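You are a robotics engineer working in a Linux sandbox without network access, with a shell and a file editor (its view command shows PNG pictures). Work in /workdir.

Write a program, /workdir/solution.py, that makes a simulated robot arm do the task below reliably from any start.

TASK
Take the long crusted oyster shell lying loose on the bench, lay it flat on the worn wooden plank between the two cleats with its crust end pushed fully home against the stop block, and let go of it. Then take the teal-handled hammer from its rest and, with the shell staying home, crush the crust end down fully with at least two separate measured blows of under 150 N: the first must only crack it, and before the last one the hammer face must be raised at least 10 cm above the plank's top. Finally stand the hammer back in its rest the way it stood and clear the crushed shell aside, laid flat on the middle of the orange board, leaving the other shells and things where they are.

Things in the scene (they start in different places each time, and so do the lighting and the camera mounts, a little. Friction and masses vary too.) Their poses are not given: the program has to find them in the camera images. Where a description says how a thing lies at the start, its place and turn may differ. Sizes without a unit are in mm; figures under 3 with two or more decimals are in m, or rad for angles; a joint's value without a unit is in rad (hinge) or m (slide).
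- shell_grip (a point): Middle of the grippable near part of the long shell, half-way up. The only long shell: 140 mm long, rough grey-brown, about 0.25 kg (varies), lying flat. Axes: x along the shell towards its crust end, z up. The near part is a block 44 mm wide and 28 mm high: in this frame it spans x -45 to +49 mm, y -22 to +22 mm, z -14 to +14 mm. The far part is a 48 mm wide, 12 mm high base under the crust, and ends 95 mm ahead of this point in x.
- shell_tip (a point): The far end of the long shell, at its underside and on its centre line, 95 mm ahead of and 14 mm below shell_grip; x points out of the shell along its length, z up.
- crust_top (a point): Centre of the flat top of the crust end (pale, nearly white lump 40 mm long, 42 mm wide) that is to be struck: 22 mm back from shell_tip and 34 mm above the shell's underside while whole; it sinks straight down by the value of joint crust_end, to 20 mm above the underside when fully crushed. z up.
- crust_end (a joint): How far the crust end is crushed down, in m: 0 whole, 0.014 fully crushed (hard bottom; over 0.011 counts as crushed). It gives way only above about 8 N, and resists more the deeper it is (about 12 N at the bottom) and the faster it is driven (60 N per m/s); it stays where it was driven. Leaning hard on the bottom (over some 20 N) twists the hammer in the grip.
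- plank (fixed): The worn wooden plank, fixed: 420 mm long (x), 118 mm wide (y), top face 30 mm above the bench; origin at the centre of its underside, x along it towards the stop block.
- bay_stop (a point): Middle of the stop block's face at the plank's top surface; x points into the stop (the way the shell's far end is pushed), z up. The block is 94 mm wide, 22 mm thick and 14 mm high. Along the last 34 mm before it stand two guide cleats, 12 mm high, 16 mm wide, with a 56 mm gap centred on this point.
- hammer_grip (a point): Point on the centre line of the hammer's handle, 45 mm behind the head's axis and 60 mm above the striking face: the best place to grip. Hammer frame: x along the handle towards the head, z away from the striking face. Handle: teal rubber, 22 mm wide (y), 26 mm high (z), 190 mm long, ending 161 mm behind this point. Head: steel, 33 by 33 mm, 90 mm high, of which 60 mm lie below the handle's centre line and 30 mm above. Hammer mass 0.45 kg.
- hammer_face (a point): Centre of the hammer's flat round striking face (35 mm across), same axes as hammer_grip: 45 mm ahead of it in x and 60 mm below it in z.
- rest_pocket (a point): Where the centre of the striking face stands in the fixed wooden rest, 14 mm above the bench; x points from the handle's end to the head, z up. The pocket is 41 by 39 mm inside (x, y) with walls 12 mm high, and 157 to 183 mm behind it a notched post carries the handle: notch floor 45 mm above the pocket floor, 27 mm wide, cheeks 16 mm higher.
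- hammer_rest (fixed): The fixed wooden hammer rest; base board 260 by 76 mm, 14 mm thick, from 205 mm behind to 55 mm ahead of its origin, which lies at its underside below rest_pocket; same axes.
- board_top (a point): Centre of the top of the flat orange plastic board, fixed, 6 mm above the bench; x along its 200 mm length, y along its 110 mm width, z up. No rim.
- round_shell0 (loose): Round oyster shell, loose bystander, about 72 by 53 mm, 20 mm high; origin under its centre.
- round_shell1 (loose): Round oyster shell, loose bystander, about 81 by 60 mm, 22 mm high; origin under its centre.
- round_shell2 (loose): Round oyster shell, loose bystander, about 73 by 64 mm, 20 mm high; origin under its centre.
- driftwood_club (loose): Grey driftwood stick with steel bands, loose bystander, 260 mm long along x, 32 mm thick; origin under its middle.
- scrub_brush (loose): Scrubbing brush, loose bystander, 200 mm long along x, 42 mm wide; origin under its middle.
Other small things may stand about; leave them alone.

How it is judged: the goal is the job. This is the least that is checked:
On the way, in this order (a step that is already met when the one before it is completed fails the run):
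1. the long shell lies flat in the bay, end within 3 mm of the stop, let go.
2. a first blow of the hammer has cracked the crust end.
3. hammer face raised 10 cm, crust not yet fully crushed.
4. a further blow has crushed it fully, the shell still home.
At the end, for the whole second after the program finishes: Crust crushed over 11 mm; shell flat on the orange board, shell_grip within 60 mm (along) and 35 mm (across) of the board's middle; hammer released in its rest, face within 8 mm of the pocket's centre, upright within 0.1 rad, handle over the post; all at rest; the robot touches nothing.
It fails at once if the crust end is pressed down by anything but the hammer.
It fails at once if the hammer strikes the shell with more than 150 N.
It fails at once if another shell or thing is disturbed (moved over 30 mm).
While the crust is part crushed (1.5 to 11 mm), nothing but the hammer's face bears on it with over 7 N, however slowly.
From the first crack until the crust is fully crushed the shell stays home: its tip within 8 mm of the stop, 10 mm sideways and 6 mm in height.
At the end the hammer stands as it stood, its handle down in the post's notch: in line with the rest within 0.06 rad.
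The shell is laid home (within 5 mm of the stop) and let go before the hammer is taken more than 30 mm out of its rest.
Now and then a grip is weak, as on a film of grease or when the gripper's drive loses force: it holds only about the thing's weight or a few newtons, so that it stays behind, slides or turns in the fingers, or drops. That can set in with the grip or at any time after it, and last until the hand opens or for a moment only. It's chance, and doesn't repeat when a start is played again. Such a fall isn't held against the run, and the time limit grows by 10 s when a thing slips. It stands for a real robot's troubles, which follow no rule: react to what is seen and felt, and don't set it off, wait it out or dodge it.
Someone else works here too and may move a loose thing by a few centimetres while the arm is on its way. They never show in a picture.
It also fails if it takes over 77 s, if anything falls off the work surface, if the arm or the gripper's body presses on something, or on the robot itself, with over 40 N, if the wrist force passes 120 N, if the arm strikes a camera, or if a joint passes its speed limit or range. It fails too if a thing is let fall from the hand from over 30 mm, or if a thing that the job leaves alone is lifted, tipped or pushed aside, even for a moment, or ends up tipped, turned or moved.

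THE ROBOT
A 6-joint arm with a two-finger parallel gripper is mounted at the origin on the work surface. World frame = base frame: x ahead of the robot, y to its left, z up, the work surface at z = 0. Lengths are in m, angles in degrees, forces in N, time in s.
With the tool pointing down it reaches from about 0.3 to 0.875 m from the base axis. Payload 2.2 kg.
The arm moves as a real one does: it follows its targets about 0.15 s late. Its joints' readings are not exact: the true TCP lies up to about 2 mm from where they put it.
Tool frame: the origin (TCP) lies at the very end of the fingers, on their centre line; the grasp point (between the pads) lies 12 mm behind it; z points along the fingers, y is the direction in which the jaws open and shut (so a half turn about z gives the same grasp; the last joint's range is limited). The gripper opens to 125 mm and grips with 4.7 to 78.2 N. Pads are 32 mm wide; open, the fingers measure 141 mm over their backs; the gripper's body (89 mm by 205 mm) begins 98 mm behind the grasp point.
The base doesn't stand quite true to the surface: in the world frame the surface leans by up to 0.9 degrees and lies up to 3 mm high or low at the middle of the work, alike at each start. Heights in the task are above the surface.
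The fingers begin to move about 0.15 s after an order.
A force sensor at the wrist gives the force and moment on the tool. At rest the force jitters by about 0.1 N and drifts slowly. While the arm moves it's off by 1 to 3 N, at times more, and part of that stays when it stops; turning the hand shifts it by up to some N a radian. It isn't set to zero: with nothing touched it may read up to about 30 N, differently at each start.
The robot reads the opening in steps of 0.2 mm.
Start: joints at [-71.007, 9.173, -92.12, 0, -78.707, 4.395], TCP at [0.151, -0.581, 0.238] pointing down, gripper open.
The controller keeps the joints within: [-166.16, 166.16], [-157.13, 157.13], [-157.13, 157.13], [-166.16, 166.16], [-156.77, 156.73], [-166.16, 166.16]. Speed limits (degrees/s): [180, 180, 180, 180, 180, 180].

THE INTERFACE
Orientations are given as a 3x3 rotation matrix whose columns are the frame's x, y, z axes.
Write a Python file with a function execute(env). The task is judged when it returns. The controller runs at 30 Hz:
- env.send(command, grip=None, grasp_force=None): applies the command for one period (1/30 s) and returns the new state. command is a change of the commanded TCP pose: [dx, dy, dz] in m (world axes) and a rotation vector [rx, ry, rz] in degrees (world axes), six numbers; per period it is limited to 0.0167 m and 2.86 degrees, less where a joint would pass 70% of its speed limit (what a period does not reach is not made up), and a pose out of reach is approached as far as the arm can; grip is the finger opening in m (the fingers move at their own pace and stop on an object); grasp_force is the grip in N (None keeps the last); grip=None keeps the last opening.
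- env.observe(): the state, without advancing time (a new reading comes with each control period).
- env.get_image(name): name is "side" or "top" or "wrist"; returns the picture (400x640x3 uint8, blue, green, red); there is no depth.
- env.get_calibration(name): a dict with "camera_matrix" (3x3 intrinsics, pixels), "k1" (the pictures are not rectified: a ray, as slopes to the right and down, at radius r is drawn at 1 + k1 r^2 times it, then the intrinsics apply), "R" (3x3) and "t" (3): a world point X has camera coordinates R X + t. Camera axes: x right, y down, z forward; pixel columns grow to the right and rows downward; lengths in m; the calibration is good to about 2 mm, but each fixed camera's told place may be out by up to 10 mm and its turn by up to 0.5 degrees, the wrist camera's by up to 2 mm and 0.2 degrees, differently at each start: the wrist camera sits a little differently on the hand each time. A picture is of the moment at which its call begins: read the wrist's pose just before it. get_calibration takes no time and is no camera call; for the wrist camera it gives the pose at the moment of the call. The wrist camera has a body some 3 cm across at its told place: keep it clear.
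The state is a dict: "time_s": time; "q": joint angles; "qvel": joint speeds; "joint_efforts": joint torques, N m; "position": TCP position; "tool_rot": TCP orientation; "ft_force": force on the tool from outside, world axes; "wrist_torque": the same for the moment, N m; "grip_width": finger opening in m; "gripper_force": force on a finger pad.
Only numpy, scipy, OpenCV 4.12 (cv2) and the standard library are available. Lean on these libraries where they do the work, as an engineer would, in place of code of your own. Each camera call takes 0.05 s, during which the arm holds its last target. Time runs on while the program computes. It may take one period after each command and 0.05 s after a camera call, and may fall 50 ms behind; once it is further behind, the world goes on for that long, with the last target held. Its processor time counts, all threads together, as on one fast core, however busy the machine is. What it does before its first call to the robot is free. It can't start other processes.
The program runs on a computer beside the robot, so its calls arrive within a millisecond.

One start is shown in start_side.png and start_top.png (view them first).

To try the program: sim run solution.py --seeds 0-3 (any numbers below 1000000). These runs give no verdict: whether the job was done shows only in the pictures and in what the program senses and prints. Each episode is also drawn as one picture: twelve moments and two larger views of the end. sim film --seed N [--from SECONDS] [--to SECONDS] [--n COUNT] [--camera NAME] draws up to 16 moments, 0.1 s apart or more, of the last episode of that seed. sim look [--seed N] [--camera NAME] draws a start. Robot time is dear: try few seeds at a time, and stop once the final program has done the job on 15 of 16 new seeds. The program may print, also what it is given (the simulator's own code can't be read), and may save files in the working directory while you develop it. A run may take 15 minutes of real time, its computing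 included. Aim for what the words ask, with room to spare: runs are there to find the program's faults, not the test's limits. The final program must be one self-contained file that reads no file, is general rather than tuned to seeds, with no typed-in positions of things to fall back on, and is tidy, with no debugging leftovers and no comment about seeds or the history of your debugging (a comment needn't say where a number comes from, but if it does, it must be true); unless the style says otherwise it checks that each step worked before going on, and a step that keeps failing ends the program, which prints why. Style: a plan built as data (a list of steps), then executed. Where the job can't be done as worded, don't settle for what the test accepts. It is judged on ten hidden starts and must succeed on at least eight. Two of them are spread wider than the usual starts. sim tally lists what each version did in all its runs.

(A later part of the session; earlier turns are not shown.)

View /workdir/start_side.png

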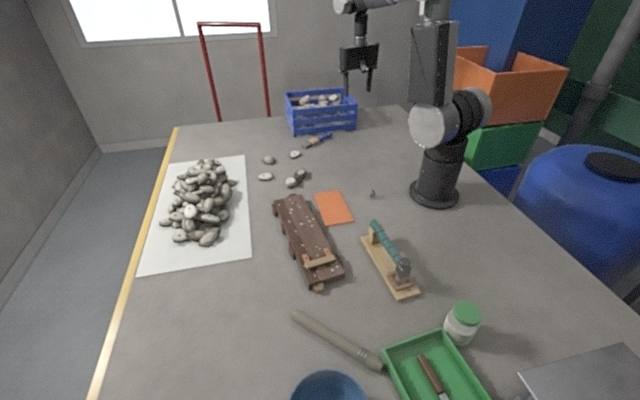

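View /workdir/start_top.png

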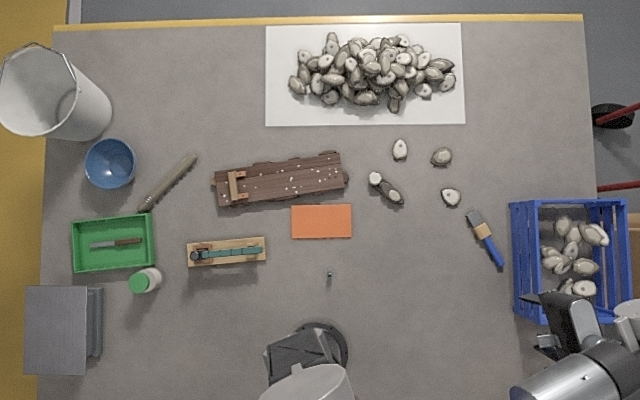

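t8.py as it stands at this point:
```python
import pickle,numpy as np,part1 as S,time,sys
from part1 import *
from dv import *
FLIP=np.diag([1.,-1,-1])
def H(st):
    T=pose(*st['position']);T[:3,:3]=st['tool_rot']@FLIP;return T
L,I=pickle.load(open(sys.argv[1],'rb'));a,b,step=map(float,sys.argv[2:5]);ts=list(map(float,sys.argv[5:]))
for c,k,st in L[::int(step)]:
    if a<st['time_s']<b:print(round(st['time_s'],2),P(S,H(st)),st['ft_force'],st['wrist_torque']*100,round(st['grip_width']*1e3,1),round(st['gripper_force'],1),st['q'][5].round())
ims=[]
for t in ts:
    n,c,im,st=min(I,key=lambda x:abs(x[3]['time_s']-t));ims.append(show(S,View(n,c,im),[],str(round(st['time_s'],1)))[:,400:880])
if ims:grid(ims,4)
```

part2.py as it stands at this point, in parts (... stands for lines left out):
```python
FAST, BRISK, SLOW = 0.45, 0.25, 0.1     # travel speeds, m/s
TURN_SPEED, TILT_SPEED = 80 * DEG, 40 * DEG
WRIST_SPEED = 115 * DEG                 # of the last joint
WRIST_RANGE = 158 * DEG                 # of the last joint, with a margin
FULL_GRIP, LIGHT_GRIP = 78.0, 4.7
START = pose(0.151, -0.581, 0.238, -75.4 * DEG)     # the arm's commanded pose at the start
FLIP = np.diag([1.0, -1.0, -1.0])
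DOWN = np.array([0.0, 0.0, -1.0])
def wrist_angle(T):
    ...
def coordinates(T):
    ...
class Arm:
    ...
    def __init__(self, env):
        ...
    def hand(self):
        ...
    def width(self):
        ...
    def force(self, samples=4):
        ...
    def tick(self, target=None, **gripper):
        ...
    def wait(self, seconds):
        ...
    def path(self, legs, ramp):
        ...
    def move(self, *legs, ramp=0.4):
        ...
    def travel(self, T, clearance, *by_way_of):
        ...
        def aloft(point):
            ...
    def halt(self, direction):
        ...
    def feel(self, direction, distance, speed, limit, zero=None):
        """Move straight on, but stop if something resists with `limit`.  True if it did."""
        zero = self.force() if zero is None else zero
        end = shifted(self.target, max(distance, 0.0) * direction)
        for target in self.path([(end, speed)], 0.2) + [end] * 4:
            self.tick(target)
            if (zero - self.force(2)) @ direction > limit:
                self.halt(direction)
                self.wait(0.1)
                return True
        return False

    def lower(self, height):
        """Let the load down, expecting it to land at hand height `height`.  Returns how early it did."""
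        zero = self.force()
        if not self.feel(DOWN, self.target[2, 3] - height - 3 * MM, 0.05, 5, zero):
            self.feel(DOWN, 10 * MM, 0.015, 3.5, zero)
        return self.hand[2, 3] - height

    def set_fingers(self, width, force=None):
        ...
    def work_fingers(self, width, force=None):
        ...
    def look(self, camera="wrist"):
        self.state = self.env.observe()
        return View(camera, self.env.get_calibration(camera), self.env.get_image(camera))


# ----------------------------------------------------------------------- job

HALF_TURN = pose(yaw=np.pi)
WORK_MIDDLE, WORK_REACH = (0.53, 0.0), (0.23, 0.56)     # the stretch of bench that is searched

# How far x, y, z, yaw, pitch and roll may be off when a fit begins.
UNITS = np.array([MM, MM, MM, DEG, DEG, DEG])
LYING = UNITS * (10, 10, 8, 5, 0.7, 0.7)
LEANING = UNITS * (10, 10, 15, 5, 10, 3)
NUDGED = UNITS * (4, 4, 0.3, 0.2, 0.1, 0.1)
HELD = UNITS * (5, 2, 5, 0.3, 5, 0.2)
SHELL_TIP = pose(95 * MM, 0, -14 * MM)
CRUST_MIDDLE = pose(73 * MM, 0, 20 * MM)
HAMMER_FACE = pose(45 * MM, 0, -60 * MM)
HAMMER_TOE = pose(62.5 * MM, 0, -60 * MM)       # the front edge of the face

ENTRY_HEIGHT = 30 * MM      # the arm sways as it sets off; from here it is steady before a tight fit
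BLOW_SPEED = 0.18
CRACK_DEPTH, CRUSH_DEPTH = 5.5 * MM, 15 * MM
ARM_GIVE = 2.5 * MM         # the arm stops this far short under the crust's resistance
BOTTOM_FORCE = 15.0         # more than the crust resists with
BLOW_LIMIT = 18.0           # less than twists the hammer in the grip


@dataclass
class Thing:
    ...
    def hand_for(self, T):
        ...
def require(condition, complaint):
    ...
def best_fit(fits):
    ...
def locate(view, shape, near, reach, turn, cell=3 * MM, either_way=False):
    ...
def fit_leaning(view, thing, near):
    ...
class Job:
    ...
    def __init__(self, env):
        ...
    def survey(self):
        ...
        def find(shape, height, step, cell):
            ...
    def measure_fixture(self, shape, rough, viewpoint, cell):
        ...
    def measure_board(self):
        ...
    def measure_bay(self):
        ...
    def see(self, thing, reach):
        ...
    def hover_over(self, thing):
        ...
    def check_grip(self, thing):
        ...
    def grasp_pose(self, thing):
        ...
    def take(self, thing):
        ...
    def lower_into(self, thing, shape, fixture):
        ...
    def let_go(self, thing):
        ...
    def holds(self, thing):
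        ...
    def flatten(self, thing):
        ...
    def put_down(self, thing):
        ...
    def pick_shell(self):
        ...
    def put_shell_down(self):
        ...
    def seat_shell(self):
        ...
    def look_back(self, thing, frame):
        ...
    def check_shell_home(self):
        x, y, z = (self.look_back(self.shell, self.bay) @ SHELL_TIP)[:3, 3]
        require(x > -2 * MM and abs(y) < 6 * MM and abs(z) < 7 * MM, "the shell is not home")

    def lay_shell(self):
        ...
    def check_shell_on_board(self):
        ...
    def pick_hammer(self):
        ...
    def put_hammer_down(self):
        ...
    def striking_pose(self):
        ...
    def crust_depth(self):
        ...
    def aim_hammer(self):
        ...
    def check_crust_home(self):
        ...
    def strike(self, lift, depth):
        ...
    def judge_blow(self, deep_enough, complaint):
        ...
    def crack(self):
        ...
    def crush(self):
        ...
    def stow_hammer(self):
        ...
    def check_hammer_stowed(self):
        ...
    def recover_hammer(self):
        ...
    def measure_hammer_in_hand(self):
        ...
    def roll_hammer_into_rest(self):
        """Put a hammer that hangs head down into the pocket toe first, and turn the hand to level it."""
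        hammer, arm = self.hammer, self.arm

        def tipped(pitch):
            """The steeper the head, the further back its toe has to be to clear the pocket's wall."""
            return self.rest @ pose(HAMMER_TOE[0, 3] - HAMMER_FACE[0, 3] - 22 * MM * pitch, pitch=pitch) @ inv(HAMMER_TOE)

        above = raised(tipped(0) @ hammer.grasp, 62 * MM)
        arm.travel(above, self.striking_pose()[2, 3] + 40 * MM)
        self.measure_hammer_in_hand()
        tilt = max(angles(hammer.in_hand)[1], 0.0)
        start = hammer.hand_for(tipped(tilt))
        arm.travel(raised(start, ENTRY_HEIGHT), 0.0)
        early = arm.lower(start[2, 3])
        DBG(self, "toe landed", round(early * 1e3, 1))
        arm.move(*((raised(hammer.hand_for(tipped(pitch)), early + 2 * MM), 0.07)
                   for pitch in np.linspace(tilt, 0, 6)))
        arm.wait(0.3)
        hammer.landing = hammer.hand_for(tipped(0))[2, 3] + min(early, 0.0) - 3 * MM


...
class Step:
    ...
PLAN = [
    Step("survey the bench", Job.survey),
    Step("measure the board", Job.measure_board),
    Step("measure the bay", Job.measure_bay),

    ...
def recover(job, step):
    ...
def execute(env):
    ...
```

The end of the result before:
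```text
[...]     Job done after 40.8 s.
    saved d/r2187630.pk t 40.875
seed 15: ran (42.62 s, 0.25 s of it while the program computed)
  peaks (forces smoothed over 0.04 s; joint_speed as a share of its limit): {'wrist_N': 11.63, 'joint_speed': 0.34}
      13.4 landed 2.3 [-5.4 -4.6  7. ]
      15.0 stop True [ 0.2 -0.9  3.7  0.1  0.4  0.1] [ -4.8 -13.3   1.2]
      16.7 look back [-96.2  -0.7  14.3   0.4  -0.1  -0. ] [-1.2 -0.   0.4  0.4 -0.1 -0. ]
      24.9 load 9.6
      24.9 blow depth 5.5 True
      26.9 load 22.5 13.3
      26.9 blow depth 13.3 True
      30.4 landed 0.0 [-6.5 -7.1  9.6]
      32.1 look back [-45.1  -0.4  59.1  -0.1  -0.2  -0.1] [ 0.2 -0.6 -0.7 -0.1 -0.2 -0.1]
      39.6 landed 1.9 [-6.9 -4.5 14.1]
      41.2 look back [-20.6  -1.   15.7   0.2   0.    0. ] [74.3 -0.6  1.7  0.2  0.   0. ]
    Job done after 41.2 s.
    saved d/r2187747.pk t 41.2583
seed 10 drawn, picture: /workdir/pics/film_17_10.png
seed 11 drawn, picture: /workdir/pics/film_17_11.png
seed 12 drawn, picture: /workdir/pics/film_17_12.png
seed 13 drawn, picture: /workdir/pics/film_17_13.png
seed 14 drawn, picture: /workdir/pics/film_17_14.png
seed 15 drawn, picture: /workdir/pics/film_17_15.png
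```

```bash
cd /workdir; sed -n '1,62p' o1.txt | tail -42| cut -c 1-200; grep "grip hammer" o1.txt | cut -c1-70 | awk 'NR>14' | head -50;  python3 t8.py d/r2186859.pk 22.5 25 4 22.4 24.5 25.4 27.5
```

View /workdir/m.png

View /workdir/pics/film_17_10.png

```text
      12.9 again [ 0.4 -0.   0.1  0.1  0.   0. ] 0.87
      14.2 landed 5.0 [ 5.  11.2 10.9]
      16.9 stop True [ 0.4 -0.9  3.3  0.1  0.3 -0.1] [ 4.7  2.6 18. ]
      17.3 == check that the shell is home
       locate long shell [0.88, 0.77] [0.85, 0.4] [603.3  69.5  43.6  84.2  -0.1  -0. ]
      18.5 look back [-95.7  -1.3  15.4   0.3  -0.1  -0. ] [-0.7 -0.8  1.5  0.3 -0.1 -0. ]
      18.5 == pick up the hammer
       locate hammer [0.75, 0.72] [0.87, 0.61] [437.1 211.9  69.5 100.8  -0.1  -0.1]
      19.8 rest [431.  256.8  10.8 100.7  -0.1   0. ] 1.0 [-0.2  2.3 -1.1  0.1 -0.1 -0.1]
      20.9 near [ 0.5  0.1 -0.5  0.1 -0.1 -0.1] 0.91
      22.1 held [-6.5  0.  21.1  0.   0.   0. ] [-5.7  1.4 21.1  0.   0.  -0. ] 0.73
      22.9 weight [-1.6 -0.6  5.1]
      22.9 grip hammer [ 0.4 -1.  -0.9] 0.69 [-5.8  1.2 20.9 -0.   0.9 -0. ] 21.3 78
      22.9 == aim the hammer
      24.5 grip hammer [-0.4 -5.8 -5.1] 0.69 [-6.7  1.2 19.3  0.   4.5 -0. ] 21.3 78
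    24.5 s: 'aim the hammer' failed: the hammer has slipped in the fingers.
      25.4 grip hammer [-0.4 -5.9 -5. ] 0.72 [-6.7  1.2 19.5  0.   4.5 -0. ] 21.3 78
      26.8 swung [-6.3  1.2 19.9 -0.   3.7 -0. ] 0.73
      29.3 toe landed -1.5
      31.1 == pick up the hammer
       locate hammer [0.75, 0.71] [0.91, 0.62] [439.5 212.5  69.7 100.6  -0.1  -0. ]
      32.4 leaning [439.6 212.6  70.2 100.6  -0.5  -0.4] 0.9
      33.5 near [ 0.4  0.1 -0.6  0.2 -0.1 -0.1] 0.96
      34.8 held [-6.4  0.  21.1  0.   0.   0. ] [-5.7  1.5 21.1  0.   0.  -0. ] 0.72
      35.5 weight [ 0.2 -0.1  4.5]
      35.5 grip hammer [ 0.2 -0.5 -0.3] 0.76 [-5.8  1.4 21.1 -0.   0.4 -0. ] 21.3 78
      35.5 == aim the hammer
      37.1 grip hammer [-0.1 -0.9 -0.8] 0.66 [-5.9  1.5 20.8 -0.   0.6 -0. ] 21.3 78
      37.1 == check that the shell is still home
      37.2 crust [-0.5 -0.9  1.5  0.3 -0.1 -0. ] 0.86
      37.2 == crack the crust
      38.1 grip hammer [ 0.  -0.6 -0.3] 0.66 [-5.8  1.4 21.2 -0.   0.5 -0. ] 21.3 78
      39.0 load 9.5
      39.0 blow depth 5.5 True
      39.0 grip hammer [ 0.  -0.8 -0.5] 0.6 [-5.9  1.4 21.  -0.   0.5  0. ] 21.3 78
      39.0 == crush the crust
      40.0 grip hammer [ 0.  -0.8 -0.4] 0.7 [-5.9  1.4 21.2 -0.   0.6 -0. ] 21.3 78
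      41.1 load 18.6 13.0
      41.1 blow depth 13.0 True
      41.1 grip hammer [-0.  -0.6 -0.2] 0.67 [-6.   1.5 21.1 -0.   0.3 -0. ] 21.3 78
      41.1 == stand the hammer in its rest
      42.6 grip hammer [ 0.1 -0.3 -0.3] 0.73 [-5.8  1.4 20.9  0.   0.2 -0. ] 21.3 78
      26.1 grip hammer [0.3 0.2 0.7] 0.6 [-5.8 -0.9 21.8  0.  -0.1 -0.
      27.1 grip hammer [-0.1 -0.3  0.1] 0.58 [-5.8 -0.7 21.6  0.1  0.3
      28.6 grip hammer [0.2 0.7 0.4] 0.6 [-5.9 -0.7 21.2  0.1 -0.6 -0.
      30.5 grip hammer [-0.  -0.2  0.2] 0.7 [-5.9 -0.7 21.6  0.1  0.3 
      32.2 grip hammer [-0.  -0.2 -0. ] 0.69 [-6.  -0.7 21.3  0.1  0.2
      22.8 grip hammer [0.1 1.1 0.7] 0.76 [-6.2  0.4 21.2 -0.  -0.8 -0
      24.7 grip hammer [-0.1 -0.3 -0.4] 0.6 [-6.5  0.5 21.  -0.   0.3 
      25.7 grip hammer [-0.1 -0.1 -0.1] 0.58 [-6.4  0.5 21.2  0.   0.2
      26.6 grip hammer [-0.2 -0.7 -0.4] 0.57 [-6.6  0.5 21.3  0.   0.6
      27.6 grip hammer [0.1 0.5 0.2] 0.64 [-6.3  0.4 21.1  0.  -0.3 -0
      29.0 grip hammer [-0.1 -0.3 -0.1] 0.57 [-6.5  0.5 21.3 -0.   0.3
      30.9 grip hammer [0.1 1.2 0.7] 0.77 [-6.2  0.4 21.2 -0.  -0.8 -0
      32.7 grip hammer [0.1 0.9 0.7] 0.71 [-6.2  0.4 21.3 -0.  -0.7 -0
      21.8 grip hammer [0.1 0.5 0.2] 0.65 [-6.5 -1.  21.1  0.  -0.3 -0
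      23.5 grip hammer [-0.1 -0.8 -0.8] 0.58 [-6.8 -1.  20.9  0.   0.7
      24.5 grip hammer [-0.   0.5  0.1] 0.65 [-6.4 -1.  21.1  0.1 -0.3
      25.3 grip hammer [0.3 0.5 0.2] 0.6 [-6.5 -1.2 21.1  0.  -0.4 -0.
      26.4 grip hammer [-0.   0.5 -0. ] 0.66 [-6.4 -1.  20.9  0.1 -0.3
      27.8 grip hammer [0.2 0.8 0.1] 0.65 [-6.5 -1.1 20.8  0.  -0.7 -0
      29.5 grip hammer [0.2 0.7 0.2] 0.64 [-6.4 -1.1 21.   0.  -0.5 -0
      31.3 grip hammer [0.1 0.7 0.1] 0.64 [-6.5 -1.  20.9  0.1 -0.5 -0
      20.8 grip hammer [ 0.1 -0.8 -0.9] 0.65 [-6.2 -0.3 20.8  0.1  0.6
      22.5 grip hammer [ 0.2 -1.5 -1.2] 0.63 [-6.3 -0.3 20.8  0.   1.1
      23.5 grip hammer [-0.1 -0.3 -0.3] 0.55 [-6.  -0.2 21.1  0.1  0.3
      24.3 grip hammer [ 0.1 -1.4 -0.9] 0.58 [-6.3 -0.3 21.1  0.   1.1
      25.4 grip hammer [-0.  -0.7 -0.6] 0.61 [-6.1 -0.2 21.   0.   0.5
      26.6 grip hammer [ 0.2 -1.6 -1.1] 0.59 [-6.3 -0.4 21.   0.1  1.2
      28.2 grip hammer [ 0.1 -0.5 -0.7] 0.63 [-6.1 -0.3 20.8  0.1  0.4
      30.0 grip hammer [ 0.  -0.1 -0.5] 0.67 [-6.1 -0.3 20.7  0.1 -0. 
      21.2 grip hammer [-0.3 -0.7 -0.9] 0.57 [-6.   2.2 20.7  0.   0.4
      23.0 grip hammer [-0.3 -0.5 -0.7] 0.57 [-5.9  2.1 20.8 -0.   0.4
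      24.0 grip hammer [-0.1  0.3 -0. ] 0.54 [-5.7  2.1 21.  -0.  -0.2
      24.9 grip hammer [-0.4 -0.5 -0.8] 0.53 [-5.9  2.2 20.7 -0.   0.3
      25.9 grip hammer [-0.2 -0.3 -0.5] 0.6 [-5.8  2.1 20.9 -0.   0.2 
      26.9 grip hammer [-0.2 -0.3 -0.6] 0.51 [-5.9  2.1 20.7 -0.   0.1
      28.6 grip hammer [-0.2  0.  -0.2] 0.63 [-5.8  2.1 21.  -0.  -0.1
      30.4 grip hammer [-0.2 -0.5 -0.6] 0.59 [-5.9  2.  20.8 -0.   0.3
22.52 [435.7 217.7  51.5 100.7   0.    0. ] [ 9.1 12.6  0.2] [-14.5 -94.2  46.1] 21.3 78.0 -69.0
22.66 [435.7 217.7  56.  100.7   0.    0. ] [ 8.6 12.   1.7] [-24.  -78.6  42.9] 21.3 78.0 -69.0
22.79 [435.7 217.7  57.3 100.7   0.    0. ] [ 8.2 12.4  1.5] [-25.2 -70.1  41.5] 21.3 78.0 -69.0
22.98 [435.7 217.7  57.8 100.7   0.    0.1] [ 7.7 12.4  1.8] [-27.7 -57.6  40.2] 21.3 78.0 -69.0
23.11 [435.7 217.7  58.2 100.7   0.    0.1] [ 7.7 12.   1.4] [-24.  -60.1  40. ] 21.3 78.0 -69.0
23.24 [435.4 217.6  64.  100.7   0.    0.1] [ 8.5 12.6  0.2] [-11.9 -76.9  36.8] 21.3 78.0 -69.0
23.38 [433.6 216.5  83.  100.8   0.1   0.4] [ 4.7 11.5  0.7] [-45.5  -7.   47.8] 21.3 78.0 -69.0
23.51 [440.1 215.1 110.3 100.5  -0.    0. ] [ 4.3 15.7  4.8] [-13.8  11.   49.1] 21.3 78.0 -69.0
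23.64 [461.4 197.1 127.3  98.5  -0.1  -0.1] [ 4.2 11.7  5.8] [-17.6  20.6  48.3] 21.3 78.0 -70.0
23.77 [497.4 163.1 131.5  94.8  -0.1  -0.1] [ 6.4 13.2  3.7] [-35.7  -4.1  46.5] 21.3 78.0 -72.0
23.91 [537.4 123.8 131.2  90.6  -0.    0. ] [ 8.  11.9  2.6] [-45.6 -11.2  45.3] 21.3 78.0 -73.0
24.04 [574.7  87.6 130.5  86.8   0.    0. ] [9.1 8.3 1.9] [-68.  -35.9  42.7] 21.3 78.0 -74.0
24.18 [595.2  66.  129.4  84.7   0.1   0.1] [8.9 9.4 2.2] [-73.7 -32.7  43. ] 21.3 78.0 -74.0
24.31 [599.9  61.3 129.4  84.2   0.    0.1] [ 6.7 10.7  2.8] [-49.4  -9.8  42.7] 21.3 78.0 -74.0
24.44 [601.2  61.2 130.1  84.1   0.    0.1] [ 5.9 11.6  2.9] [-45.1  -6.4  42.2] 21.3 78.0 -74.0
24.62 [601.6  60.5 130.   84.    0.    0.1] [ 6.1 11.3  2.9] [-45.2  -6.5  42.5] 21.3 78.0 -74.0
24.76 [601.8  59.9 129.9  84.    0.    0.1] [ 5.9 11.3  2.5] [-46.5  -4.7  42.6] 21.3 78.0 -74.0
24.89 [602.6  59.6 131.1  83.9  -0.    0. ] [ 6.4 11.4  2.1] [-44.1 -11.1  44.4] 21.3 78.0 -74.0
```

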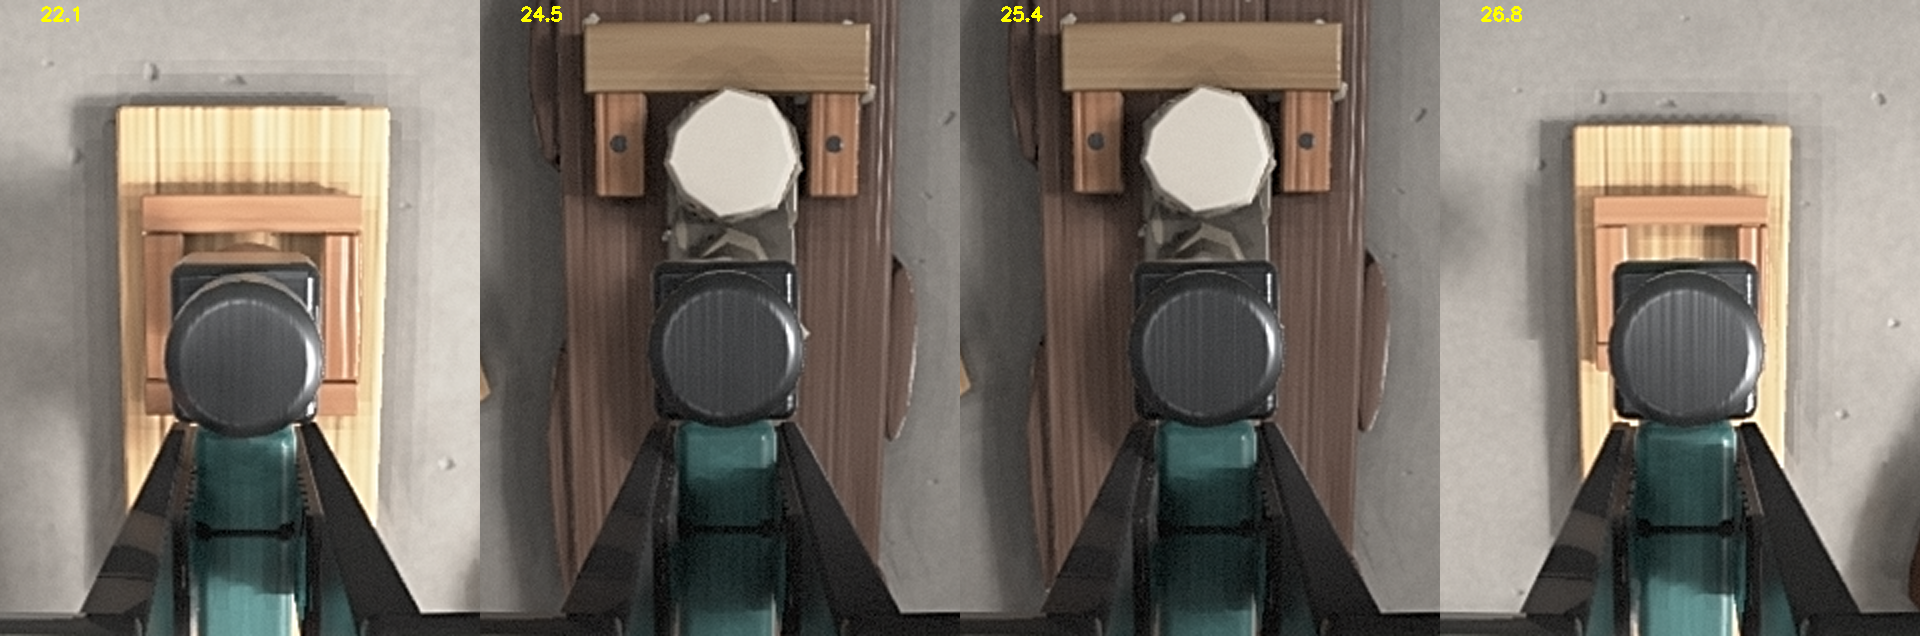

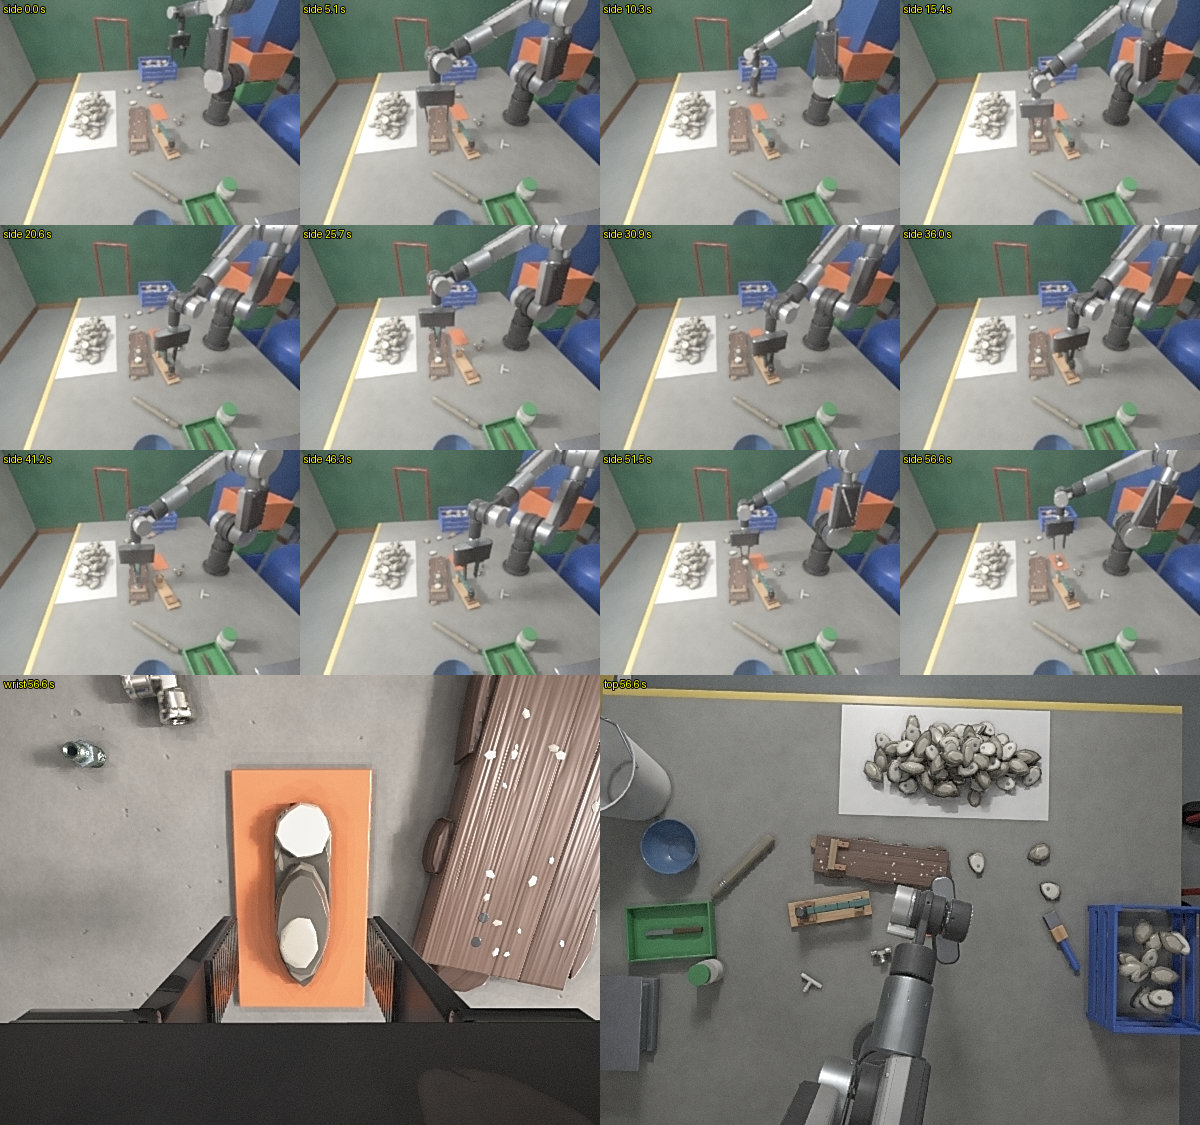

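```bash
cd /workdir; python3 - <<'E'
s=open('part2.py').read()
def rep(a,b):
    global s
    assert s.count(a)==1,a
    s=s.replace(a,b)
a=s.index("        for target in self.path([(end, speed)], 0.2)");b=s.index("    def lower(self")
s=s[:a]+'''
        def resistance():
            return (zero - self.force(2)) @ direction

        for _ in range(3):
            for target in self.path([(end, speed)], 0.2) + [end] * 4:
                self.tick(target)
                if resistance() > limit:
                    break
            else:
                return False
            self.halt(direction)
            self.wait(0.1)
            if resistance() > limit / 3:    # else the sensor was only shaken by the motion
                break
        return True

'''+s[b:]
rep("x > -2 * MM","x > -2.3 * MM")
rep("5.5 * MM, 15 * MM","5.5 * MM, 14.5 * MM")
rep("(0.53, 0.0), (0.23, 0.56)","(0.51, 0.0), (0.25, 0.56)")
rep("hammer.grasp, 62 * MM","hammer.grasp, 70 * MM")
open('part2.py','w').write(s)
E
cat > inj.py <<'E'

_tick=Arm.tick
_st={'q':{}, 'n':0}
_cnt=Counter()
def _tick2(arm,target=None,**g):
    _st['n']+=1
    if _st['n'] in _st['q']:g={**g,**_st['q'].pop(_st['n'])}
    if _st.get('weak') and g.get('grasp_force')==FULL_GRIP:g['grasp_force']=4.7;_st['weak']=False
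    _tick(arm,target,**g)
Arm.tick=_tick2
def _wrap(s):
    f=s.action
    def g(job):
        _cnt[s.name]+=1;k=(s.name,_cnt[s.name]);n=_st['n']
        if k in FAULTS:
            kind,at=FAULTS[k]
            if kind=='weakgrip':_st['weak']=True
            if kind=='weak':_st['q'][n+at]=dict(grasp_force=4.7)
            if kind=='drop':_st['q'][n+at]=dict(grip=.056);_st['q'][n+at+6]=dict(grip=0.)
        f(job)
    s.action=g
for _s in PLAN:_wrap(_s)
E
(cat part1.py part2.py dbg.py inj.py; echo "FAULTS={('pick up the hammer',1):('weakgrip',0),('crack the crust',1):('weak',36)}"; cat rec.py) > dev.py; sim run dev.py --seeds 16 > o2.txt
(cat part1.py part2.py dbg.py inj.py; echo "FAULTS={('lay the shell on the board',1):('drop',24),('stand the hammer in its rest',1):('weak',50)}"; cat rec.py) > dev2.py; sim run dev2.py --seeds 17 >> o2.txt; awk '/^seed|peaks/{print;p=0} /== pick up the hammer/{p=1} p' o2.txt | cut -c 1-170
```

```text
seed 16: ran (76.77 s, 0.73 s of it while the program computed)
  peaks (forces smoothed over 0.04 s; joint_speed as a share of its limit): {'wrist_N': 21.48, 'joint_speed': 0.39}; upsets: ['long_shell was moved 20 mm at 6.3 s']
      19.9 == pick up the hammer
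       locate hammer [0.73, 0.71] [0.87, 0.62] [450.3 310.6  71.3 100.9  -0.1  -0. ]
      21.3 rest [443.7 355.8  14.6 100.9   0.    0. ] 0.9 [-0.5  2.  -3.2  0.  -0.1 -0.1]
      22.4 near [ 0.9  0.2 -1.5 -0.2 -0.3 -0. ] 0.87
      23.6 held [-6.4  0.  21.1  0.   0.   0. ] [-5.3  0.1 21.1  0.   0.  -0. ] 0.6
      24.4 weight [-0.5 -0.1  0.7]
    24.4 s: 'pick up the hammer' failed: the hammer stayed behind.
      25.3 == pick up the hammer
       locate hammer [0.7, 0.67] [0.85, 0.61] [450.1 310.9  72.5 100.8  -0.1  -0.1]
      26.6 leaning [450.1 311.4  74.2 100.7  -1.7  -0.5] 0.87
      27.8 near [ 0.5  0.2 -1.5 -0.2 -0.3 -0. ] 0.88
      29.0 held [-6.3  0.  21.2  0.   0.   0. ] [-5.5  0.2 21.1  0.   0.  -0. ] 0.64
      29.8 weight [0.1 0.1 4.4]
      29.8 grip hammer [ 0.7 -2.5 -5.1] 0.67 [-5.4  0.  18.  -0.   2.6 -0. ] 21.5 78
    29.8 s: 'pick up the hammer' failed: the hammer has slipped in the fingers.
      31.7 == pick up the hammer
       locate hammer [0.7, 0.67] [0.86, 0.62] [449.9 308.6  72.5 100.9  -0.2  -0.1]
      33.0 leaning [449.9 309.3  74.5 100.7  -2.1  -0.7] 0.89
      34.1 near [ 0.5  0.1 -1.6 -0.2 -0.2 -0. ] 0.87
      35.4 held [-6.3  0.  21.2  0.   0.   0. ] [-5.6  0.2 21.1  0.   0.  -0. ] 0.55
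      36.1 weight [-0.  -0.3  4.5]
      36.1 grip hammer [ 0.2 -1.5 -2.2] 0.71 [-6.   0.3 19.7  0.   1.  -0. ] 21.5 78
      36.1 == aim the hammer
      37.9 grip hammer [-0.4 -1.9 -2.4] 0.57 [-6.1  0.5 19.7 -0.   1.3 -0. ] 21.5 78
      37.9 == check that the shell is still home
      37.9 crust [-1.2 -1.   0.7 -0.5 -0.1 -0. ] 0.72
      37.9 == crack the crust
      38.9 grip hammer [-0.4 -1.2 -1.8] 0.57 [-5.9  0.5 19.9 -0.   0.8 -0. ] 21.5 78
      39.6 load 21.0
      39.6 blow depth 1.7 False
      39.6 grip hammer [ 0.5 -2.8  1.7] 0.38 [-9.1 -0.4 22.1 -0.  -0.8 -0. ] 22.1 9
    39.6 s: 'crack the crust' failed: the blow did not crack the crust.
      40.5 grip hammer [-0.2 -3.8  0.6] 0.46 [-9.2  0.2 21.8  0.   0.2 -0. ] 22.1 8
      42.0 swung [-10.9   0.3  21.1  -0.    5.9  -0. ] 0.63
      43.8 toe landed 6.4
      47.4 == pick up the hammer
       locate hammer [0.71, 0.66] [0.87, 0.62] [451.8 308.8  73.5 100.8  -0.2  -0. ]
      48.7 leaning [451.6 309.3  75.1 100.8  -1.7   0.5] 0.87
      50.0 near [ 0.1  0.2 -1.4  0.  -0.2 -0.1] 0.95
      51.2 held [-6.4  0.  21.2  0.   0.   0. ] [-5.9  0.3 21.1  0.   0.  -0. ] 0.6
      52.0 weight [ 0.7 -1.6  5.5]
      52.0 grip hammer [ 0.2 -1.4 -1.9] 0.7 [-6.3  0.4 19.9  0.   0.9 -0. ] 21.5 78
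      52.0 == aim the hammer
      53.7 grip hammer [-0.3 -2.  -2.1] 0.59 [-6.4  0.5 20.1  0.   1.4 -0. ] 21.5 78
      53.7 == check that the shell is still home
      53.7 crust [-2.  -1.   0.7 -0.5 -0.1 -0. ] 0.62
      53.7 == crack the crust
      54.7 grip hammer [-0.3 -1.2 -1.4] 0.54 [-6.2  0.5 20.3  0.   0.8 -0. ] 21.5 78
      55.5 load 2.5
      55.5 blow depth 8.0 False
      55.5 grip hammer [-0.3 -2.5 -2.2] 0.58 [-6.5  0.4 20.3  0.   1.8 -0. ] 21.5 78
    55.5 s: 'crack the crust' failed: the blow did not crack the crust.
      56.4 grip hammer [-0.2 -1.5 -1.7] 0.57 [-6.3  0.4 20.2  0.   1.1 -0. ] 21.5 78
      56.4 == aim the hammer
      57.4 grip hammer [-0.3 -2.3 -2.3] 0.61 [-6.5  0.5 20.   0.   1.6 -0. ] 21.5 78
      57.4 == check that the shell is still home
      57.4 crust [-2.2 -2.   0.7 -0.5 -0.1 -0. ] 0.59
      57.4 == crack the crust
      58.4 grip hammer [-0.3 -1.6 -1.7] 0.57 [-6.3  0.5 20.2  0.   1.1 -0. ] 21.5 78
      59.2 load 6.7
      59.2 blow depth 9.1 True
      59.2 grip hammer [-0.2 -2.3 -2.1] 0.58 [-6.5  0.4 20.2  0.   1.6 -0. ] 21.5 78
      59.2 == crush the crust
      60.3 grip hammer [-0.3 -1.6 -1.7] 0.61 [-6.3  0.5 20.2  0.   1.1 -0. ] 21.5 78
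      61.3 load 23.9 12.2
      61.3 blow depth 12.2 True
      61.3 grip hammer [-0.3 -1.7 -1.8] 0.63 [-6.5  0.4 20.   0.   1.  -0. ] 21.5 78
      61.3 == stand the hammer in its rest
      62.9 grip hammer [-0.1 -0.7 -1.4] 0.73 [-6.2  0.5 20.1  0.   0.4 -0. ] 21.5 78
      62.9 again [ 0.4  0.2 -0.  -0.  -0.   0. ] 0.8
      64.7 landed -0.1 [ 1.7  3.9 10.1]
      64.7 grip hammer [-0.  -0.6 -1.4] 0.71 [-6.2  0.4 19.9 -0.   0.3 -0. ] 21.5 78
      65.1 == check the hammer
       locate hammer [0.69, 0.65] [0.89, 0.42] [452.  311.8  72.7 100.9  -0.3  -0.1]
      66.3 look back [-44.8   0.1  58.1  -0.   -0.3  -0.1] [ 0.5  0.1 -1.6 -0.  -0.3 -0.1]
      66.3 == pick up the crushed shell
       locate long shell [0.88, 0.76] [0.92, 0.35] [618.7 108.4  44.8  87.7   0.    0. ]
      68.8 near [ 0.3  0.1 -0.2 -0.   0.1  0. ] 0.84
      70.1 held [-20.3   0.    7.2   0.    0.    0. ] [-19.7   0.4   7.2  -0.    0.    0. ] 0.74
      70.8 weight [ 0.5 -0.1  2.7]
      70.8 grip long shell [-0.1 -0.9 -2.7] 0.81 [-20.    0.4   7.9   0.    2.1   0. ] 43.7 78
      70.8 == lay the shell on the board
      72.5 grip long shell [ 0.2 -0.2 -0.7] 0.79 [-19.8   0.3   7.6  -0.1   0.7  -0. ] 43.7 78
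      73.7 landed 2.0 [ 1.8  6.7 15.7]
      74.1 == check the shell on the board
       locate long shell [0.9, 0.74] [0.93, 0.3] [457.8 -30.3  18.   86.8  -0.    0. ]
      75.3 look back [-20.   -1.2  16.6   0.   -0.    0. ] [75.  -1.2  2.6  0.  -0.   0. ]
    Job done after 75.3 s.
    saved d/r2191226.pk t 75.4
seed 16 drawn, picture: /workdir/pics/film_18_16.png
seed 17: ran (78.53 s, 0.72 s of it while the program computed)
  peaks (forces smoothed over 0.04 s; joint_speed as a share of its limit): {'wrist_N': 17.93, 'joint_speed': 0.37}
      27.1 == pick up the hammer
       locate hammer [0.75, 0.7] [0.94, 0.37] [445.4 301.1  72.2  95.2  -0.   -0.1]
      28.6 rest [442.  345.6  12.8  95.3  -0.2   0. ] 0.91 [ 0.3  0.5 -0.6 -0.1  0.2 -0.1]
      29.6 near [ 0.5  0.3  0.3  0.1  0.  -0.1] 0.98
      30.9 held [-6.4  0.  21.1  0.   0.   0. ] [-5.9  0.4 21.2 -0.  -0.  -0. ] 0.71
      31.6 weight [0.3 0.3 4.6]
      31.6 grip hammer [-0.  -0.1  0.4] 0.69 [-5.8  0.4 21.7  0.   0.2 -0. ] 21.3 78
      31.6 == aim the hammer
      33.4 grip hammer [-0.  -0.5 -0.1] 0.67 [-6.   0.4 21.4  0.   0.4 -0. ] 21.3 78
      33.4 == check that the shell is still home
      33.5 crust [-0.5  0.1  1.8  0.4 -0.1 -0. ] 0.9
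      33.5 == crack the crust
      34.4 grip hammer [-0.1 -0.5  0.3] 0.66 [-5.9  0.4 21.9  0.   0.5 -0. ] 21.3 78
      35.3 load 9.0
      35.3 blow depth 5.2 True
      35.3 grip hammer [ 0.1 -0.3  0. ] 0.61 [-6.   0.3 21.4  0.   0.2 -0. ] 21.3 78
      35.3 == crush the crust
      36.3 grip hammer [-0.  -0.4  0.3] 0.71 [-5.9  0.4 21.8  0.   0.4 -0. ] 21.3 78
      37.4 load 11.4 13.4
      38.0 blow depth 14.8 True
      38.0 grip hammer [ 0.  -0.   0.5] 0.63 [-5.9  0.3 21.7  0.   0.  -0. ] 21.3 78
      38.0 == stand the hammer in its rest
      39.8 grip hammer [ 0.7 -3.8 -3.4] 0.72 [-5.6  0.  20.7 -0.   3.9  0. ] 21.9 5
    39.8 s: 'stand the hammer in its rest' failed: the hammer has slipped in the fingers.
      40.7 grip hammer [ 1.6 -4.6 -4. ] 0.16 [-7.  -0.8 19.7 -0.1  3.3  0. ] 22.1 5
      41.6 swung [-2.6  0.1 22.8 -0.1 38.5 -0.1] 0.6
      44.0 toe landed 0.6
      46.7 == pick up the hammer
       locate hammer [0.76, 0.73] [0.7, 0.57] [447.1 304.3  79.7  95.7   0.3  -0.1]
      48.8 leaning [447.6 303.5  77.9  95.5   3.7  -1.3] 0.86
      50.0 near [ 0.3  0.3 -0.1  0.2  0.2 -0.1] 0.72
      52.0 held [-6.6  0.  21.2  0.   0.   0. ] [-7.5  0.4 18.6 -0.   4.6 -0. ] 0.71
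      52.8 weight [-0.1  0.5  4.4]
      52.8 grip hammer [ 0.2 -0.8 -0.1] 0.75 [-7.6  0.3 18.9 -0.   5.3 -0. ] 21.5 78
      52.8 == stand the hammer in its rest
      54.1 grip hammer [ 0.1 -1.5 -0.2] 0.72 [-7.7  0.4 19.3 -0.   5.8 -0. ] 21.5 78
      54.1 again [ 0.4  0.4  0.  -0.  -0.   0. ] 0.77
      55.9 landed -0.4 [ 7.8 -4.7  1.1]
      55.9 grip hammer [ 0.2 -1.4 -0.4] 0.69 [-7.8  0.4 19.  -0.   5.6 -0. ] 21.5 78
      56.3 == check the hammer
       locate hammer [0.74, 0.7] [0.92, 0.36] [446.2 301.9  72.4  95.3  -0.1  -0.1]
      57.7 look back [-43.9  -0.1  59.7  -0.   -0.1  -0.1] [ 1.2 -0.3 -0.3 -0.  -0.1 -0.1]
      57.7 == pick up the crushed shell
       locate long shell [0.87, 0.76] [0.86, 0.27] [660.9  96.5  47.1  87.9  -0.    0. ]
      60.2 near [ 0.2  0.1 -0.6  0.   0.  -0. ] 0.84
      61.5 held [-20.4   0.    7.3   0.    0.    0. ] [-20.    0.3   7.2  -0.    0.   -0. ] 0.69
      62.2 weight [0.6 0.1 1.4]
      62.2 grip long shell [ 0.2  0.5 -6.4] 0.63 [-19.4   0.1   0.9  -0.    0.   -0. ] 43.9 11
      62.2 == lay the shell on the board
    62.7 s: 'lay the shell on the board' failed: the load fell out of the fingers.
      63.2 == pick up the crushed shell
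       locate long shell [0.85, 0.81] [0.95, 0.95] [661.7  94.2  47.5  88.3  -0.2  -0. ]
       locate long shell [0.4, 0.45] [0.21, 0.28] [621.9  64.   46.7  95.7  -0.    0. ]
      65.8 leaning [664.7 158.9  52.2 -90.5  -0.   -0. ] 0.39
    65.8 s: 'pick up the crushed shell' failed: the long shell is not to be seen the right way up.
      66.5 == pick up the crushed shell
       locate long shell [0.84, 0.8] [0.84, 0.84] [661.6  94.2  47.1  88.3  -0.1  -0. ]
       locate long shell [0.87, 0.78] [0.87, 0.35] [661.3  94.6  47.2  88.3  -0.    0. ]
      68.7 leaning [661.3  94.6  47.1  88.3   0.    0.2] 0.87
      69.8 near [ 0.2  0.2 -0.6 -0.   0.  -0. ] 0.84
      71.8 held [-20.5   0.    7.3   0.    0.    0. ] [-20.3   0.3   7.2  -0.    0.   -0. ] 0.75
      72.6 weight [ 0.3 -0.2  3.1]
      72.6 grip long shell [0.2 0.8 2.4] 0.67 [-19.8   0.3   7.5  -0.1  -1.3  -0. ] 43.7 78
      72.6 == lay the shell on the board
      74.3 grip long shell [0.2 0.8 2.1] 0.67 [-19.8   0.3   7.8  -0.1  -1.   -0. ] 43.7 78
      75.5 landed 2.7 [ 7.4 -1.8  3.6]
      75.9 == check the shell on the board
       locate long shell [0.9, 0.74] [0.85, 0.35] [504.2 -71.6  20.7  85.3  -0.1   0. ]
      77.1 look back [-19.5  -1.2  18.2  -0.   -0.1   0. ] [75.5 -1.2  4.3 -0.  -0.1  0. ]
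    Job done after 77.1 s.
    saved d/r2193672.pk t 77.15
seed 17 drawn, picture: /workdir/pics/film_19_17.png
```

```bash
cd /workdir; awk '/^seed 1.: ran/{p=1} /== pick up the hammer/{p=0} p' o2.txt | cut -c 1-170; sim tally | tail -30
```

```text
seed 16: ran (76.77 s, 0.73 s of it while the program computed)
  peaks (forces smoothed over 0.04 s; joint_speed as a share of its limit): {'wrist_N': 21.48, 'joint_speed': 0.39}; upsets: ['long_shell was moved 20 mm at 6.3 s']
  printed:
      0.0 == survey the bench
      0.0 plank 0.8 [618.6 200.4  30.   85.    0.    0. ]
      0.0 orange board 0.89 [450. -10.   6. -96.   0.   0.]
      0.0 hammer 0.76 [445.3 296.4  74.  102.    0.    0. ]
      0.0 long shell 0.86 [ 533.7 -325.3   14.  -130.     0.     0. ]
      0.0 == measure the board
       locate orange board [0.93] [1.0] [457.7 -10.2   1.5  86.8   0.1  -0.1]
      3.0 == measure the bay
       locate bay [0.85] [0.99] [619.7 204.5  30.6  87.4  -0.    0. ]
      4.4 == pick up the shell
       locate long shell [0.85, 0.7] [0.91, 0.44] [ 559.8 -321.2   14.7 -128.3    0.1   -0. ]
      9.1 near [-0.4  0.  -0.5  0.2 -0.   0. ] 0.87
      10.3 held [-19.6   0.    7.3   0.    0.    0. ] [-20.    0.7   7.2   0.1   0.   -0. ] 0.66
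      11.1 weight [ 0.3 -0.   2.8]
      11.1 grip long shell [ 0.5  0.1 -1.5] 0.73 [-20.3   0.7   6.6   0.3   0.5  -0. ] 43.7 77
      11.1 == seat the shell
      15.2 grip long shell [0.3 1.4 3.8] 0.74 [-18.8   0.4   9.2   0.1  -1.1   0. ] 43.7 77
      15.2 again [ 0.4  0.1  0.1 -0.   0.  -0. ] 0.87
      16.8 landed 3.3 [3.6 4.9 9.2]
      18.3 stop True [0.4 0.3 5.  0.1 0.3 0.1] [ 5.1 -2.3  3.4]
      18.7 == check that the shell is home
       locate long shell [0.89, 0.78] [0.88, 0.37] [615.1 108.3  45.2  86.8  -0.1  -0. ]
      19.9 look back [-96.3   0.1  14.6  -0.5  -0.1  -0. ] [-1.3 -0.8  0.7 -0.5 -0.1 -0. ]
seed 17: ran (78.53 s, 0.72 s of it while the program computed)
  peaks (forces smoothed over 0.04 s; joint_speed as a share of its limit): {'wrist_N': 17.93, 'joint_speed': 0.37}
  printed:
      0.0 == survey the bench
      0.0 plank 0.74 [658.6 208.4  30.   85.    0.    0. ]
      0.0 orange board 0.89 [490. -40.   6. -96.   0.   0.]
      0.0 hammer 0.79 [432.6 303.2  74.   96.    0.    0. ]
      0.0 long shell 0.85 [ 519.  -231.6   14.   -20.     0.     0. ]
      0.0 == measure the board
       locate orange board [0.93] [1.0] [504.6 -52.    2.5  85.3   0.   -0.1]
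      3.0 == measure the bay
       locate bay [0.82] [0.98] [661.6 192.4  32.6  87.4  -0.1   0. ]
      4.5 == pick up the shell
       locate long shell [0.82, 0.73] [0.85, 0.31] [ 531.6 -243.3   16.8  -23.    -0.2    0. ]
      7.8 near [ 0.   0.2 -1.6  0.1 -0.   0. ] 0.85
      9.0 held [-20.2   0.    7.2   0.    0.    0. ] [-20.    0.8   7.2   0.1  -0.   -0. ] 0.58
      9.8 weight [-0.1 -0.1  3.1]
      9.8 grip long shell [ 2.4 -0.8  3. ] 0.66 [-18.1   0.5   4.2   0.3  -3.6  -0. ] 43.5 78
      9.8 == seat the shell
      12.6 grip long shell [ 0.2  1.4 -1.3] 0.56 [-18.7   0.4   4.9   0.2  -0.6  -0. ] 43.5 78
      12.6 again [ 0.1  0.  -0.   0.1  0.   0. ] 0.9
      13.7 landed 8.1 [ 8.3 -2.3  4. ]
    13.7 s: 'seat the shell' failed: the shell did not come down flat between the cleats.
      16.1 == pick up the shell
       locate long shell [0.89, 0.79] [0.83, 0.41] [658.1  85.9  48.5  87.5  -0.1  -0. ]
      17.4 leaning [658.1  85.7  47.6  87.6  -0.3  -0.1] 0.85
      18.5 near [ 0.7  0.1 -0.  -0.2 -0.3 -0. ] 0.74
      20.6 held [-20.6   0.    7.3   0.    0.    0. ] [-20.5   0.2   7.3  -0.   -0.    0. ] 0.61
      21.3 weight [0.3 0.1 3.2]
      21.3 grip long shell [0.1 0.9 2.7] 0.7 [-19.9   0.2   6.9  -0.   -1.9   0. ] 43.7 78
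      21.3 == seat the shell
      22.2 grip long shell [0.1 0.9 2.6] 0.71 [-20.    0.2   6.9  -0.   -1.8   0. ] 43.7 78
      22.2 again [ 0.1  0.  -0.   0.1  0.   0. ] 0.88
      23.9 landed 1.9 [ 7.6 -2.4  2.6]
      25.4 stop True [ 0.3 -0.1  3.5  0.1  0.3  0.1] [  9.6 -11.1  -5.2]
      25.8 == check that the shell is home
       locate long shell [0.87, 0.78] [0.83, 0.42] [657.8  97.   48.2  87.8  -0.1  -0. ]
      27.1 look back [-95.5  -0.5  15.6   0.4  -0.1  -0. ] [-0.5  0.1  1.8  0.4 -0.1 -0. ]
version 1, probe0.py: 1 runs, on seeds 0; peak wrist force 1 N, highest fall 0 mm, largest shift of a thing to be left alone 0 mm
version 2, probe1.py: 1 runs, on seeds 0; peak wrist force 4 N, highest fall 0 mm, largest shift of a thing to be left alone 0 mm
version 3, dev.py: 1 runs, on seeds 1; peak wrist force 19 N, highest fall 0 mm, largest shift of a thing to be left alone 0 mm
version 4, dev.py: 3 runs, on seeds 2-4; peak wrist force 14 N, highest fall 0 mm, largest shift of a thing to be left alone 0 mm
version 5, dev.py: 1 runs, on seeds 3; peak wrist force 7 N, highest fall 0 mm, largest shift of a thing to be left alone 0 mm
version 6, dev.py: 1 runs, on seeds 0; peak wrist force 10 N, highest fall 0 mm, largest shift of a thing to be left alone 0 mm
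version 7, dev.py: 1 runs, on seeds 5; peak wrist force 20 N, highest fall 44 mm, largest shift of a thing to be left alone 0 mm
version 8, dev.py: 1 runs, on seeds 5; peak wrist force 8 N, highest fall 36 mm, largest shift of a thing to be left alone 0 mm
version 9, dev.py: 1 runs, on seeds 6; peak wrist force 11 N, highest fall 38 mm, largest shift of a thing to be left alone 0 mm
version 10, dev.py: 6 runs, on seeds 10-15; peak wrist force 14 N, highest fall 0 mm, largest shift of a thing to be left alone 0 mm
version 11, dev.py: 1 runs, on seeds 16; peak wrist force 22 N, highest fall 0 mm, largest shift of a thing to be left alone 0 mm
version 12, dev2.py: 1 runs, on seeds 17; peak wrist force 18 N, highest fall 0 mm, largest shift of a thing to be left alone 0 mm
The program as it stands hasn't run.
```

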